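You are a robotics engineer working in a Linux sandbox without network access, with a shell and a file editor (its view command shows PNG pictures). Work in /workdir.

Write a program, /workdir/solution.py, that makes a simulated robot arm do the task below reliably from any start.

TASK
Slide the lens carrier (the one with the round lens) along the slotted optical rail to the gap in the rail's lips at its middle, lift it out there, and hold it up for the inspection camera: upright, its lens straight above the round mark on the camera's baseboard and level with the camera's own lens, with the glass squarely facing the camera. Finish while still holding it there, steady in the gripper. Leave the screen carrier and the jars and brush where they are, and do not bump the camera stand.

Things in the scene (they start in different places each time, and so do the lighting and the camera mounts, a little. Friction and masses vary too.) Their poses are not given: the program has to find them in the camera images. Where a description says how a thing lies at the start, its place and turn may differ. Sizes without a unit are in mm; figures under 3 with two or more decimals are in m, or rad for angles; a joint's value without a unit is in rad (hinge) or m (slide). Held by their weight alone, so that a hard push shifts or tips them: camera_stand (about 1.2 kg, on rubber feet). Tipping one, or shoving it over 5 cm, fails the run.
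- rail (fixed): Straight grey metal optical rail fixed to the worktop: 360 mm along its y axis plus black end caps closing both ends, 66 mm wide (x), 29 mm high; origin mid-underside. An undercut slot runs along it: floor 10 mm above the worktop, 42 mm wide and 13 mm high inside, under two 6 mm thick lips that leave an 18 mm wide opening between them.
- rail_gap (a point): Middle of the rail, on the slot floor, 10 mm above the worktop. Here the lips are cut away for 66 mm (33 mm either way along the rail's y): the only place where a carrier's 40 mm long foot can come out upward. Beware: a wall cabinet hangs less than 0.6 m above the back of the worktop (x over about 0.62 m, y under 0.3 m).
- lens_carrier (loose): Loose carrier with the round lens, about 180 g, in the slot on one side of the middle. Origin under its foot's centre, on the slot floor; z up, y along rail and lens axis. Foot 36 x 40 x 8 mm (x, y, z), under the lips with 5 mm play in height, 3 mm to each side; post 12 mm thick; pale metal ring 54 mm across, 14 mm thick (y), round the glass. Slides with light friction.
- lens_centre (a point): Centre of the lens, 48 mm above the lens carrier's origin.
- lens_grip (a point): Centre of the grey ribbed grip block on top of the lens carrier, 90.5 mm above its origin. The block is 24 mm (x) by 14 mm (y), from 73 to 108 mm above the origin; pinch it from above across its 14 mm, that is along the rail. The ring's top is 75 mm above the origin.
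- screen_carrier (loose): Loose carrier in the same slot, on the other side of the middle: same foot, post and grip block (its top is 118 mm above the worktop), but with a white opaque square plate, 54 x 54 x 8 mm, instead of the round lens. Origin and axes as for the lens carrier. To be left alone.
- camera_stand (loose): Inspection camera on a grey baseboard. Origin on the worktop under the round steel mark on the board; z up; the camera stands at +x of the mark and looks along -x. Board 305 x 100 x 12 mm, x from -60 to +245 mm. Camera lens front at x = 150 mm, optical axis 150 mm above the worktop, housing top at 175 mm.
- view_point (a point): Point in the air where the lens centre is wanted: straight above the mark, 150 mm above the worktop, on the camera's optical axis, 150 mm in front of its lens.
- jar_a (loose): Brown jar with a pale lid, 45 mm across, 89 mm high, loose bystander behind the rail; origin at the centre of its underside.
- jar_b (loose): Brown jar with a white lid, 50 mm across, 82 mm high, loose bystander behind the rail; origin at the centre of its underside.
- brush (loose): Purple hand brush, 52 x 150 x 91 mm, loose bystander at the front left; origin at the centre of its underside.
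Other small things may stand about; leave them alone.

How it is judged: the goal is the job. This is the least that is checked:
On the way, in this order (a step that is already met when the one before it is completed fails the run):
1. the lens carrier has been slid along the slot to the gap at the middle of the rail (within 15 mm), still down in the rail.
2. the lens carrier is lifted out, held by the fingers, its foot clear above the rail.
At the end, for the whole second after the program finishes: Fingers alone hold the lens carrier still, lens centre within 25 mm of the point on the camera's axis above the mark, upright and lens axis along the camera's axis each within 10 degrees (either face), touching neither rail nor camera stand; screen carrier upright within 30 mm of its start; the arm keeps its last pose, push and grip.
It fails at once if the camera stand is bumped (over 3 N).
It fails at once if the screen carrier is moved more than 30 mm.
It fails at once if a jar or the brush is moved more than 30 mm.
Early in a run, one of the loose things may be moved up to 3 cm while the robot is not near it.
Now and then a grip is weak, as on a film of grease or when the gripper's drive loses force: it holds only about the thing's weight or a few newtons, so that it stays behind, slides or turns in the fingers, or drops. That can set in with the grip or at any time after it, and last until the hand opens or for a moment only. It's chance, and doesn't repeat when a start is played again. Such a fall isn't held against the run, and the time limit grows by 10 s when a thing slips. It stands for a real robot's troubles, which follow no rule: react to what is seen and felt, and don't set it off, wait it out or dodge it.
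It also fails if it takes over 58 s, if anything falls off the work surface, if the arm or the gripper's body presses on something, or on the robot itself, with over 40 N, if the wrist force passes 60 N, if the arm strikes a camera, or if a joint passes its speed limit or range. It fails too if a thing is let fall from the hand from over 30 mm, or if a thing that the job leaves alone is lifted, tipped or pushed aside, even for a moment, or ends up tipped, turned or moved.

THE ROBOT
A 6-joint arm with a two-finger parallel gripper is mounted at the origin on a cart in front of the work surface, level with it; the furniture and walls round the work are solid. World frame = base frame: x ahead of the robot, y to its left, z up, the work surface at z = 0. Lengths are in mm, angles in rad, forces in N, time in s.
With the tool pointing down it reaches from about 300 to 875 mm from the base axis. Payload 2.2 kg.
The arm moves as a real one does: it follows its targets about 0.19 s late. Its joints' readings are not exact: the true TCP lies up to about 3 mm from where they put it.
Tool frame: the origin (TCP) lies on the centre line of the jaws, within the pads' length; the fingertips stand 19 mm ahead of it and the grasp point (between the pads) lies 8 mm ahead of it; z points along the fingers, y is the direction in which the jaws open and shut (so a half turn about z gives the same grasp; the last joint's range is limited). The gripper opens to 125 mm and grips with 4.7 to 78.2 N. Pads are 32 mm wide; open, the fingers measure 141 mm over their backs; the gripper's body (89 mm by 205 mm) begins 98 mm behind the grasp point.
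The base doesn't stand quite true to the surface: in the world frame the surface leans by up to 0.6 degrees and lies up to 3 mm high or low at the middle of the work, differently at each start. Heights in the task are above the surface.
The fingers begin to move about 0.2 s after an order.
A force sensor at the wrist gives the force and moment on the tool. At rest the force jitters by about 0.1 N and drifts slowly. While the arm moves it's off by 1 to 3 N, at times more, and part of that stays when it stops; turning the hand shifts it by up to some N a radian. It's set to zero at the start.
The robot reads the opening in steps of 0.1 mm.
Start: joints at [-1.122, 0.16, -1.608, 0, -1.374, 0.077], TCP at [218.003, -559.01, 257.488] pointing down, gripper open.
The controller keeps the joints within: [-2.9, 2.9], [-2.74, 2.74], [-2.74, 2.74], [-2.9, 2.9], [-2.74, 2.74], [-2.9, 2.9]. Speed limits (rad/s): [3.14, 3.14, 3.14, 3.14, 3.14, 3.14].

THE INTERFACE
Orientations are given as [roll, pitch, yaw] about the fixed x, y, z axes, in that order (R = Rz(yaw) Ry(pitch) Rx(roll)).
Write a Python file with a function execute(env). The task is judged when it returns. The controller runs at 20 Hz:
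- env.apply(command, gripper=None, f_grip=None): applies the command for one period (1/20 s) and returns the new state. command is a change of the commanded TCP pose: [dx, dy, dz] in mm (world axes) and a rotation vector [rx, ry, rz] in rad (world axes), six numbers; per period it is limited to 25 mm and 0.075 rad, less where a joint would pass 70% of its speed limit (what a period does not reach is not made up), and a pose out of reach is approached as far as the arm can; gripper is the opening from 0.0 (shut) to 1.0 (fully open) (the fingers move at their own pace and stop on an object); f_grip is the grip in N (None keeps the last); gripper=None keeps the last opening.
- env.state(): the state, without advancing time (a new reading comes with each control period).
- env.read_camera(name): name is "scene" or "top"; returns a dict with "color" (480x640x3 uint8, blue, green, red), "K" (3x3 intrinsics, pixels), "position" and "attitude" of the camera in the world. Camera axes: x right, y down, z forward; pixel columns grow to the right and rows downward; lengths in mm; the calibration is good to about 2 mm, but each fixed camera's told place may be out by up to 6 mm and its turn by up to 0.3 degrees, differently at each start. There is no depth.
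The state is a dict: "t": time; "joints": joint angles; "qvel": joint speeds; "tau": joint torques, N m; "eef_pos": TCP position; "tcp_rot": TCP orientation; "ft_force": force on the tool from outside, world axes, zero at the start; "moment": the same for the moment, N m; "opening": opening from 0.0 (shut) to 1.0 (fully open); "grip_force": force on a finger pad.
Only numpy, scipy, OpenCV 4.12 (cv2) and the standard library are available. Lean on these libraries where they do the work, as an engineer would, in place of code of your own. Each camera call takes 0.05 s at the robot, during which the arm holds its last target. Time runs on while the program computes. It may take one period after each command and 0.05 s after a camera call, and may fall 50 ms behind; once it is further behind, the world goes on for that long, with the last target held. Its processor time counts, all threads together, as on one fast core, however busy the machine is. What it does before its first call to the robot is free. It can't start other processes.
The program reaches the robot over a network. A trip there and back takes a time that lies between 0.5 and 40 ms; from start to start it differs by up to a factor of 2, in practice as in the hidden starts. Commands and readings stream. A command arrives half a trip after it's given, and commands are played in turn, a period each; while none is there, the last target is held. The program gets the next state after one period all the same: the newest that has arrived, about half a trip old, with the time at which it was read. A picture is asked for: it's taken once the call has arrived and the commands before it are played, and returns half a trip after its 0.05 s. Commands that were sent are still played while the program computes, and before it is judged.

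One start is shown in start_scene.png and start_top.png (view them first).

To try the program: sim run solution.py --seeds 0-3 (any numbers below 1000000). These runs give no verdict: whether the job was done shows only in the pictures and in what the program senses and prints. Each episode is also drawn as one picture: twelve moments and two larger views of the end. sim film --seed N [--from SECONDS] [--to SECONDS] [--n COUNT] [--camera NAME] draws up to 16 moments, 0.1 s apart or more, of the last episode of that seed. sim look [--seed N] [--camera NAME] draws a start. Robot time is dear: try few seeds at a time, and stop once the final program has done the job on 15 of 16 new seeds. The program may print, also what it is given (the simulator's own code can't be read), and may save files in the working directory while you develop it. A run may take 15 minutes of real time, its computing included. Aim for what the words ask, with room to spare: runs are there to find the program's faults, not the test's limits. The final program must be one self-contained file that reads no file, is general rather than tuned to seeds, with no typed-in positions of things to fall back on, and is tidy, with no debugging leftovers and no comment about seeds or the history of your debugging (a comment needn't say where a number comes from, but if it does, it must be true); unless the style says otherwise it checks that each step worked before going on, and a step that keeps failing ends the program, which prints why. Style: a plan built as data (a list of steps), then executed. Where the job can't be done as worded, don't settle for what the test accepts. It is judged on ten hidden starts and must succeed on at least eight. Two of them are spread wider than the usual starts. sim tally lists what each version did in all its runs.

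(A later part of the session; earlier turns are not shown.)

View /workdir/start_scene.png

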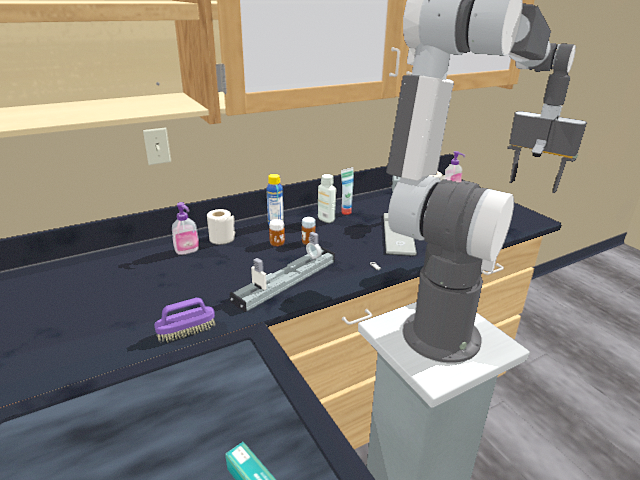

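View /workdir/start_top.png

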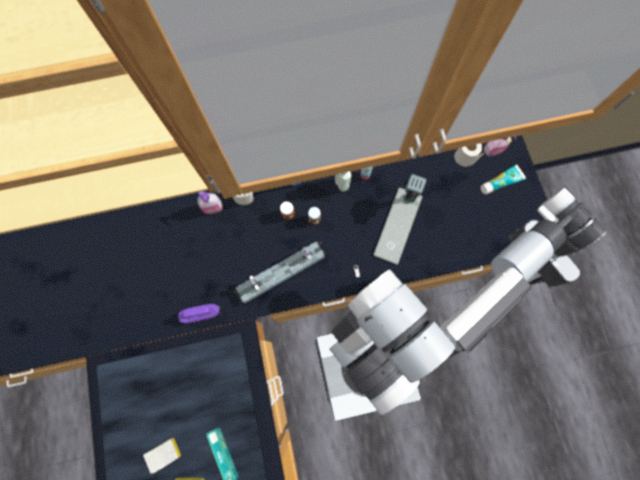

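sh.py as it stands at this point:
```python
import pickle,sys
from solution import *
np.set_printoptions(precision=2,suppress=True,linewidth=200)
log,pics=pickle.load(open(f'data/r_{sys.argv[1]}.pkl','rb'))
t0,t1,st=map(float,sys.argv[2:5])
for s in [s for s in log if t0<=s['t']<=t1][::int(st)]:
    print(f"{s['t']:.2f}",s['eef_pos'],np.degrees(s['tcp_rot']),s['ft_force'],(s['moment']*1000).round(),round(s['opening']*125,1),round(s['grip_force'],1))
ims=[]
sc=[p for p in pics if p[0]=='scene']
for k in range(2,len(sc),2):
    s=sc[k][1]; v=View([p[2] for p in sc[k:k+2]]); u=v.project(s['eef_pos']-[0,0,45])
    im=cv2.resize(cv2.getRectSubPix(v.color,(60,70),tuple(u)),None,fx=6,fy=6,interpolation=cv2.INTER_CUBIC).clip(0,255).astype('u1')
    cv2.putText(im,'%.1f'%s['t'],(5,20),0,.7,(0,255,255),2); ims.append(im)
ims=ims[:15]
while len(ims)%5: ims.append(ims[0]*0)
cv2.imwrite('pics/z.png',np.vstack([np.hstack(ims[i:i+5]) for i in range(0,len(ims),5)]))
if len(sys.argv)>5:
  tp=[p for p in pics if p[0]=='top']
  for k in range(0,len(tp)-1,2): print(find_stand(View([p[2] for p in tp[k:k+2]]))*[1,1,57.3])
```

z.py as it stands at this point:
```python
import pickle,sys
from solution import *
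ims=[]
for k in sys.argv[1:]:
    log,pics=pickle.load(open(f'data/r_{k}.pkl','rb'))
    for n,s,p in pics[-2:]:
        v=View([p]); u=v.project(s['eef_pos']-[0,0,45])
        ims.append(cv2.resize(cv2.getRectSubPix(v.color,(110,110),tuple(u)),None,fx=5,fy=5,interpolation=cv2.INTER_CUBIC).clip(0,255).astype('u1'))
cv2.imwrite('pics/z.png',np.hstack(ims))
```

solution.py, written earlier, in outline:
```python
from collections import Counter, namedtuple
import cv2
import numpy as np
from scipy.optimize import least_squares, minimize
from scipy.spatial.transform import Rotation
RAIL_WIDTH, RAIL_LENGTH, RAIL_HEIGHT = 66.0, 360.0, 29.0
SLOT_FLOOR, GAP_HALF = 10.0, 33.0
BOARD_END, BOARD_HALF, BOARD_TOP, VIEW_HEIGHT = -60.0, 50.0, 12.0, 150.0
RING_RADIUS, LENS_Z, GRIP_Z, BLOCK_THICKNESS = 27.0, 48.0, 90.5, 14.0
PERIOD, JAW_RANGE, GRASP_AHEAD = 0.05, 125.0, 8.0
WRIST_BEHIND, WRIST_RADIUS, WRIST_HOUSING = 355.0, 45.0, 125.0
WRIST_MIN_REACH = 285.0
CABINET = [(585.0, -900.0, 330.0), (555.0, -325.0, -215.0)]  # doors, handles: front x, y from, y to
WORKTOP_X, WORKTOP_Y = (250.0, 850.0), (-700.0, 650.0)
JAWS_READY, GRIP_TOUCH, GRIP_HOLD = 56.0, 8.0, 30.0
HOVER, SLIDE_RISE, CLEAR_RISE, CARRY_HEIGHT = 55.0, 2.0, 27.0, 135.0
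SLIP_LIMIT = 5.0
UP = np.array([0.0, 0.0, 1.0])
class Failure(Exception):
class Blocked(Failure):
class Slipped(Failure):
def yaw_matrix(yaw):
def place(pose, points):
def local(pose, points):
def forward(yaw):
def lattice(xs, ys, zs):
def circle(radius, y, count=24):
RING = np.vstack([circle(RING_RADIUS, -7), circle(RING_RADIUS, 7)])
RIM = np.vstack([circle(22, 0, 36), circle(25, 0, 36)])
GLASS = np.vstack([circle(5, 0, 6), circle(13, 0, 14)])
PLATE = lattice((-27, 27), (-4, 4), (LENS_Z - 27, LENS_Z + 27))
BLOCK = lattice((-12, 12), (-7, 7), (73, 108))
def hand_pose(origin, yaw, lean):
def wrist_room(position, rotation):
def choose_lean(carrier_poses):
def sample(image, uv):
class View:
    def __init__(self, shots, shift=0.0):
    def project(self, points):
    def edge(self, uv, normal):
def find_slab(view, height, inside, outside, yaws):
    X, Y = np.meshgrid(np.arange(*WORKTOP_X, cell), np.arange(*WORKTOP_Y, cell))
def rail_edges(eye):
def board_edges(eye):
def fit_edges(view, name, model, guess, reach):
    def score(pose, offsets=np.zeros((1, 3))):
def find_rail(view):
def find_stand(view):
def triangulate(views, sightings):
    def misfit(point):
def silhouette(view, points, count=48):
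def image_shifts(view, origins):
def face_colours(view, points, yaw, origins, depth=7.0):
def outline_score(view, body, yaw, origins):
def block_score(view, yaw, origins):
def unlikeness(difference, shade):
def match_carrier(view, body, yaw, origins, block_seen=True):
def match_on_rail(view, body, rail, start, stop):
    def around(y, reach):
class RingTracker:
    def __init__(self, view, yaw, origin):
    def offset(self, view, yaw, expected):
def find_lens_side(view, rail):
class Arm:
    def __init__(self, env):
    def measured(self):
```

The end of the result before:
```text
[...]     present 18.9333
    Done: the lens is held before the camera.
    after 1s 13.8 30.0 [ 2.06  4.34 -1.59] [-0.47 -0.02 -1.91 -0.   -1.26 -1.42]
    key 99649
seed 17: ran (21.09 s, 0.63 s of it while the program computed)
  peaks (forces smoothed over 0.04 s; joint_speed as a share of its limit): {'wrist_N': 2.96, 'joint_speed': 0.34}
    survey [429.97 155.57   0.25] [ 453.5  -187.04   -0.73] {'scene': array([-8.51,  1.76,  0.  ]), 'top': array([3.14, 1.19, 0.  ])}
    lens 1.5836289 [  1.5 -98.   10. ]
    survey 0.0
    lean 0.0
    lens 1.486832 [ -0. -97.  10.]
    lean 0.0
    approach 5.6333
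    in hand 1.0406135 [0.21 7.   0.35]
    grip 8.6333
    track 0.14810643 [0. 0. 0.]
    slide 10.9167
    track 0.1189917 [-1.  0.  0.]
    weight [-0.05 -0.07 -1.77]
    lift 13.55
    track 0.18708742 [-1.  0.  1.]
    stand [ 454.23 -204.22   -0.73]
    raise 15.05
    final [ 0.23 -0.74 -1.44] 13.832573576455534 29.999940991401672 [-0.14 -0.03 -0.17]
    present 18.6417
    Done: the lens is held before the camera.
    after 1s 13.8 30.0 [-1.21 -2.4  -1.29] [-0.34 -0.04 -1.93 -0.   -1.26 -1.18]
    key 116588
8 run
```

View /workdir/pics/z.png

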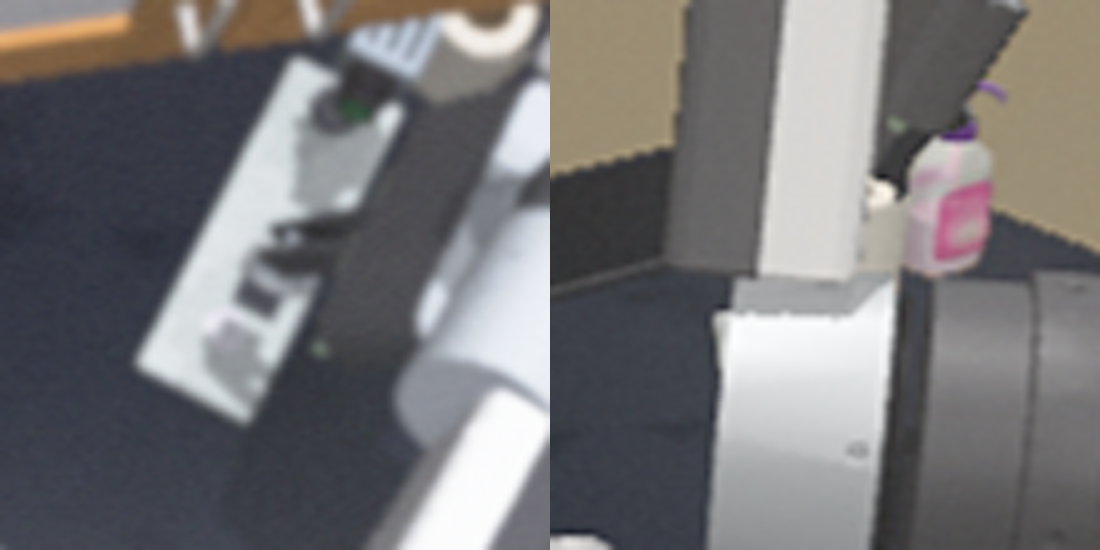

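```bash
cd /workdir; python3 sh.py 123751 9.3 12 2; python3 sh.py 91673 7.6 12.4 2; cp pics/z.png pics/z2.png; cat > ov.py <<'E'
import pickle,sys
from solution import *
ims=[]
for k in sys.argv[1:]:
    log,pics=pickle.load(open(f'data/r_{k}.pkl','rb'))
    tp=[p for p in pics if p[0]=='top']
    st=find_stand(View([p[2] for p in tp[2:4]]))
    v=View([tp[-1][2]]); u=v.project(place(st,[0,0,110]))
    im=cv2.resize(cv2.getRectSubPix(v.color,(60,60),tuple(u)),None,fx=10,fy=10,interpolation=cv2.INTER_CUBIC).clip(0,255).astype('u1')
    def poly(P,c): cv2.polylines(im,[((v.project(P)-u)*10+299.5).round().astype(np.int32)],True,c,1)
    cp=[st[0],st[1],st[2]+np.pi/2]
    poly(place(cp,[(-18,-20,110),(18,-20,110),(18,20,110),(-18,20,110)]),(0,0,255))
    poly(place(cp,circle(27,0)+[0,0,102]),(0,255,0))
    poly(place(st,[(15*np.cos(a),15*np.sin(a),12) for a in np.arange(0,6.3,.3)]),(255,0,0))
    ims.append(im)
cv2.imwrite('pics/z.png',np.hstack(ims))
E
python3 ov.py 119461
```

View /workdir/pics/z.png

View /workdir/pics/z2.png

```text
9.34 [491.53  37.01 108.65] [-179.98    0.13    8.78] [ 0.75 -2.06 -2.74] [98. 34. 45.] 13.8 30.0
9.44 [491.55  37.57 109.12] [-179.98    0.11    8.67] [ 0.63 -2.81 -2.55] [32. 15. 56.] 13.8 30.0
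9.54 [491.32  40.44 109.52] [-179.98    0.09    8.67] [ 0.28 -1.71 -2.4 ] [55. 20. 56.] 13.8 30.0
9.64 [491.11  45.   109.95] [-179.98    0.04    8.7 ] [ 0.56 -1.31 -2.49] [73. 17. 47.] 13.8 30.0
9.74 [490.78  50.77 110.38] [-179.97   -0.02    8.74] [ 0.91 -2.38 -2.11] [73. 21. 74.] 13.9 23.0
9.84 [490.27  57.43 110.94] [-179.98   -0.06    8.77] [ 0.3  -1.7  -0.85] [30. 11. 59.] 13.9 12.4
9.94 [489.4   64.14 111.07] [-179.96   -0.08    8.83] [ 0.   -1.72 -1.46] [126.  34.  59.] 13.9 12.3
10.04 [488.52  69.58 111.1 ] [180.    -0.07   8.79] [ 0.08 -2.47 -0.52] [-86. -11.  54.] 13.9 12.3
10.14 [487.26  76.9  111.  ] [180.    -0.06   8.78] [ 0.21 -2.97  1.44] [-59.   0.  64.] 13.9 12.3
10.24 [485.65  85.15 110.84] [180.    -0.04   8.8 ] [-0.12 -3.52  0.75] [-50.  16.  68.] 13.9 12.3
10.34 [484.12  93.7  110.88] [-180.     -0.05    8.81] [ 1.04 -2.26  0.35] [-33.  -4.  70.] 13.7 75.0
10.44 [482.7  101.99 110.91] [179.97  -0.05   8.82] [ 1.67 -4.36  3.89] [-216.  -29.   62.] 13.7 75.0
10.54 [481.45 110.04 110.95] [179.95  -0.05   8.83] [ 1.28 -4.58  6.47] [-374.  -16.   62.] 13.7 75.0
10.64 [480.32 117.9  110.99] [179.96  -0.05   8.83] [ 0.61 -3.54  6.52] [-341.  -47.   60.] 13.7 75.0
10.74 [479.03 125.03 111.03] [179.96  -0.03   8.84] [ 0.94 -3.97  7.4 ] [-318.  -39.   69.] 13.7 75.0
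10.84 [477.86 131.33 111.06] [179.96  -0.01   8.84] [ 0.49 -3.38  4.77] [-259.  -48.   64.] 13.7 75.0
10.94 [476.79 136.56 111.1 ] [179.97   0.01   8.84] [ 1.18 -2.5   3.93] [-189.  -55.   68.] 13.7 75.0
11.04 [475.98 140.49 111.12] [179.97   0.04   8.84] [ 0.14 -2.72  2.34] [-102.  -23.   62.] 13.7 75.0
11.14 [475.57 142.87 111.14] [179.98   0.06   8.84] [ 1.27 -2.25  2.69] [-54. -18.  55.] 13.7 75.0
11.24 [475.42 143.8  111.14] [179.97   0.08   8.82] [ 0.91 -2.35  1.31] [-28. -23.  60.] 13.7 75.0
11.34 [475.39 144.1  111.15] [179.98   0.08   8.79] [ 0.71 -2.43  0.97] [-38. -31.  60.] 13.7 75.0
11.44 [475.36 144.31 111.15] [-180.      0.09    8.77] [ 0.55 -2.23 -0.13] [  3. -16.  63.] 13.7 75.0
11.68 [475.35 144.53 111.16] [-179.98    0.09    8.77] [ 0.62 -2.01 -1.29] [76. 15. 71.] 13.7 75.0
11.78 [475.34 144.61 111.17] [-179.98    0.09    8.77] [ 1.03 -1.7  -2.06] [97.  8. 69.] 13.7 75.0
11.88 [475.19 144.59 111.29] [-179.98    0.12    8.77] [ 0.55 -1.96 -2.29] [93. 42. 50.] 13.7 75.0
11.97 [475.19 144.58 111.76] [-179.99    0.14    8.77] [ 0.77 -2.06 -2.8 ] [96. 30. 59.] 13.7 75.0
7.62 [452.13 311.18 108.87] [-179.99    0.02   25.91] [-0.03  0.69 -0.58] [ 43.  13. -16.] 56.0 0.0
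7.72 [452.27 311.21 108.73] [-179.98   -0.01   25.91] [ 0.47  0.55 -0.93] [ 47.  16. -15.] 56.0 0.0
7.83 [452.24 311.13 108.56] [-179.98   -0.     25.91] [ 0.35  0.54 -0.55] [55. 20. -7.] 56.0 0.0
7.92 [452.18 311.07 108.42] [-179.99    0.01   25.9 ] [ 0.32  0.52 -0.44] [45. 28. -5.] 56.0 0.0
8.03 [452.14 311.04 108.33] [-179.99    0.02   25.9 ] [ 0.42  0.48 -0.5 ] [ 47.  33. -16.] 56.0 0.0
8.12 [452.12 311.02 108.29] [-179.99    0.02   25.9 ] [ 0.31  0.5  -0.35] [ 52.  15. -12.] 56.0 0.0
8.22 [452.1  311.01 108.26] [-179.99    0.02   25.91] [ 0.39  0.43 -0.41] [53. 34. -5.] 56.0 0.0
8.32 [452.09 311.   108.23] [-179.99    0.03   25.9 ] [ 0.42  0.56 -0.39] [ 60.  27. -17.] 51.5 0.0
8.43 [452.08 310.99 108.22] [-179.99    0.03   25.9 ] [ 0.31  0.41 -0.2 ] [42. 15. -5.] 44.8 0.0
8.53 [452.08 310.99 108.22] [-179.99    0.03   25.9 ] [ 0.46  0.41 -0.37] [ 56.  12. -18.] 37.9 0.0
8.62 [452.14 310.89 108.24] [179.99   0.03  25.92] [ 0.79 -0.47 -0.7 ] [-81. -62.   2.] 30.8 0.2
8.72 [452.06 310.9  108.18] [180.     0.03  25.91] [ 0.74  0.22 -0.62] [-18. -17. -14.] 23.8 0.1
8.82 [452.11 310.82 108.19] [179.99   0.03  25.91] [ 0.79 -0.43 -0.38] [-90. -52. -13.] 16.9 0.2
8.93 [452.01 311.   108.17] [-179.99    0.03   25.9 ] [ 0.02  0.8  -0.63] [ 47.   9. -20.] 13.9 8.0
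9.03 [452.04 310.95 108.18] [-180.      0.03   25.91] [ 0.21  0.8  -0.7 ] [ 15.  14. -28.] 13.8 30.0
9.12 [452.04 310.95 108.19] [-179.99    0.03   25.9 ] [ 0.16  0.64 -0.51] [ 17.  28. -21.] 13.8 30.0
9.22 [452.04 310.95 108.18] [-179.99    0.03   25.9 ] [ 0.4   0.65 -0.27] [ 26.   9. -34.] 13.8 30.0
9.32 [452.05 310.95 108.2 ] [-179.99    0.03   25.9 ] [ 0.34  0.65 -0.62] [13. 13.  0.] 13.8 30.0
9.56 [452.04 310.95 108.19] [-179.99    0.03   25.9 ] [ 0.25  0.56 -0.53] [ 31.  15. -31.] 13.8 30.0
9.66 [452.04 310.94 108.18] [-179.99    0.03   25.9 ] [ 0.25  0.5  -0.44] [  8.  16. -19.] 13.8 30.0
9.76 [452.03 310.95 108.18] [-179.99    0.03   25.9 ] [ 0.14  0.45 -0.32] [20. 19. -2.] 13.8 30.0
9.86 [451.86 310.79 108.22] [-180.      0.06   25.9 ] [ 0.49  0.73 -1.41] [ 28. -85.  -4.] 13.8 30.0
9.96 [451.5  310.4  108.63] [-180.      0.12   25.92] [-0.14  0.74 -2.31] [110.  57. -14.] 13.9 17.0
10.06 [452.2  309.45 109.25] [-179.99    0.09   25.92] [ 0.34  0.78 -2.13] [ 98.  51. -24.] 13.9 16.9
10.16 [453.68 307.53 109.89] [-179.98    0.04   25.92] [ 0.25  0.82 -2.06] [104.  61. -10.] 13.9 16.9
10.26 [456.   304.65 110.65] [-179.96   -0.04   25.92] [ 0.11  1.12 -1.69] [120.  46. -16.] 13.9 16.9
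10.36 [458.09 300.15 110.73] [-179.97   -0.03   25.91] [-0.11  0.92 -2.64] [ 72.  47. -16.] 13.8 30.0
10.46 [460.62 294.73 110.75] [-179.97   -0.03   25.9 ] [-0.55  1.12 -1.04] [149.  52. -11.] 13.8 30.0
10.56 [463.51 288.59 110.77] [-179.97   -0.02   25.9 ] [0.05 1.5  0.92] [182.  75.  -4.] 13.8 30.0
10.66 [466.73 281.83 110.8 ] [-179.97   -0.01   25.9 ] [0.36 1.36 0.87] [203.  80.  -5.] 13.8 30.0
10.76 [470.21 274.61 110.85] [-179.98   -0.01   25.9 ] [0.43 2.22 1.19] [241.  91.  -8.] 13.8 30.0
10.86 [473.87 267.05 110.89] [-179.98   -0.     25.9 ] [0.65 1.82 2.67] [282. 119. -16.] 13.8 30.0
10.96 [477.63 259.29 110.92] [-179.98    0.     25.9 ] [0.12 1.7  4.04] [304. 144. -13.] 13.8 30.0
11.06 [481.44 251.48 110.96] [-179.98    0.     25.9 ] [0.61 1.85 6.23] [382. 168. -13.] 13.8 30.0
11.16 [485.26 243.66 111.  ] [-179.99    0.     25.9 ] [-0.54  1.28  6.33] [373. 173.  -5.] 13.8 30.0
11.26 [488.92 236.13 111.05] [-179.99   -0.     25.9 ] [0.05 1.65 5.  ] [358. 158. -18.] 13.8 30.0
11.36 [492.36 228.9  111.1 ] [-179.99   -0.01   25.89] [0.17 1.37 6.41] [364. 162.   2.] 13.8 30.0
11.46 [495.47 222.16 111.13] [-179.99   -0.01   25.89] [-0.51  1.81  5.56] [362. 142. -21.] 13.8 30.0
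11.56 [498.22 216.04 111.18] [-179.99   -0.02   25.88] [-0.33  1.52  5.71] [375. 147. -18.] 13.8 30.0
11.66 [500.53 210.7  111.2 ] [-179.99   -0.02   25.88] [-0.12  2.29  6.31] [375. 142.   0.] 13.8 30.0
11.76 [502.45 206.29 111.23] [-179.99   -0.02   25.87] [0.24 1.28 4.48] [333. 100.   3.] 13.8 30.0
11.86 [503.56 202.77 111.25] [-180.      0.05   25.86] [0.5 1.4 1. ] [189.  13.  -4.] 13.8 30.0
11.96 [504.21 200.74 111.3 ] [-180.      0.1    25.86] [ 0.54  0.77 -0.9 ] [116.   6. -13.] 13.8 30.0
12.06 [504.58 200.07 111.33] [-179.99    0.13   25.88] [ 0.34  0.53 -2.22] [75.  6. -9.] 13.8 30.0
12.16 [504.77 199.99 111.4 ] [-179.99    0.14   25.9 ] [ 0.2   0.65 -2.98] [ 28.  17. -15.] 13.8 30.0
12.39 [505.52 200.36 112.06] [-179.99    0.06   25.92] [ 0.2   0.6  -2.82] [ 51.  19. -36.] 13.8 30.0
```

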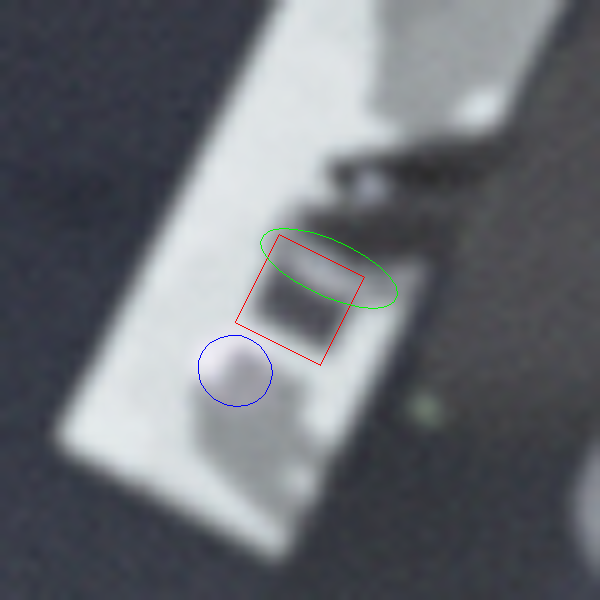

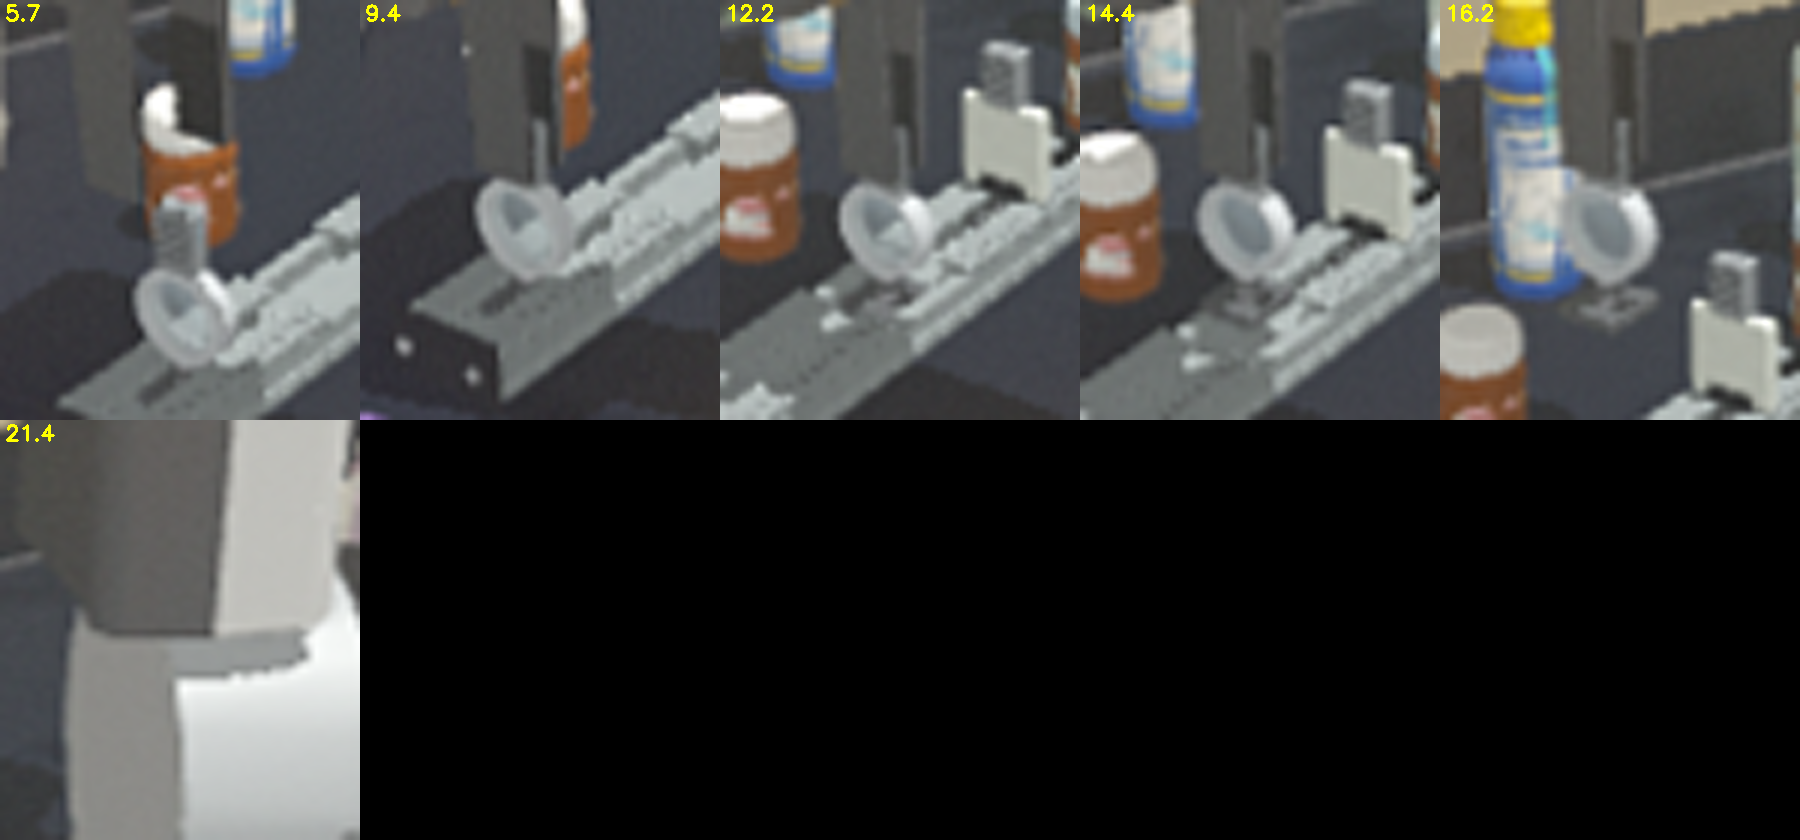

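```bash
cd /workdir; cat > drop.txt <<'E'

_present = Job.present
def present(job):
    arm=job.arm; env=job.env; k='%d'%(env.pics[0][2]['position'][0]*1000)
    n0={'133077':22,'100131':14,'99649':45}[k]
    p0,r0=arm.position,arm.rotation; st=arm.step; c=[0]
    def step(*a,**kw):
        c[0]+=1
        if c[0]==n0: env.apply(np.zeros(6),gripper=14.6/125)
        if c[0]==n0+7: raise Slipped('x')
        st(*a,**kw)
    arm.step=step
    try: _present(job)
    except Slipped: pass
    arm.step=st; arm.holding=False; print('dropped at',job.held())
    arm.move(p0,r0,speed=400); arm.settle(); job.look('top'); job.look('scene')
PLAN[-1]=PLAN[-1]._replace(action=present)
E
cp data/r_133077.pkl data/r_100131.pkl data/r_99649.pkl /tmp/; cat solution.py drop.txt rec.txt > dev.py; for s in 13 15 16; do sim run dev.py --seeds $s | grep -e ran -e dropped -e WEAK -e fail; done; for k in 133077 100131 99649; do mv data/r_$k.pkl data/d_$k.pkl; cp /tmp/r_$k.pkl data/; done
cat > z.py <<'E'
import pickle,sys
from solution import *
rows=[]
for k in sys.argv[1:]:
    log,pics=pickle.load(open(f'data/{k}.pkl','rb')); ims=[]
    for n,s,p in pics[-2:]:
        v=View([p]); u=v.project(np.array([450,-60,30.]))
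        ims.append(cv2.resize(cv2.getRectSubPix(v.color,(180,110),tuple(u)),None,fx=5,fy=5,interpolation=cv2.INTER_CUBIC).clip(0,255).astype('u1'))
    rows.append(np.hstack(ims))
cv2.imwrite('pics/z.png',np.vstack(rows))
E
python3 z.py d_133077 d_100131 d_99649
```

View /workdir/pics/z.png

```text
seed 13: ran (22.62 s, 0.69 s of it while the program computed)
    WEAK 17.9083 0.0
    dropped at (array([446.95, -68.35, 136.34]), np.float64(0.6204395490539891))
seed 15: ran (22.04 s, 0.63 s of it while the program computed)
    WEAK 17.5667 0.0
    dropped at (array([434.45, -50.49, 135.73]), np.float64(0.46845781981330337))
seed 16: ran (23.16 s, 0.64 s of it while the program computed)
    WEAK 18.4583 0.013231232501311752
    dropped at (array([ 433.11, -273.2 ,  103.2 ]), np.float64(0.9461655476952542))
```

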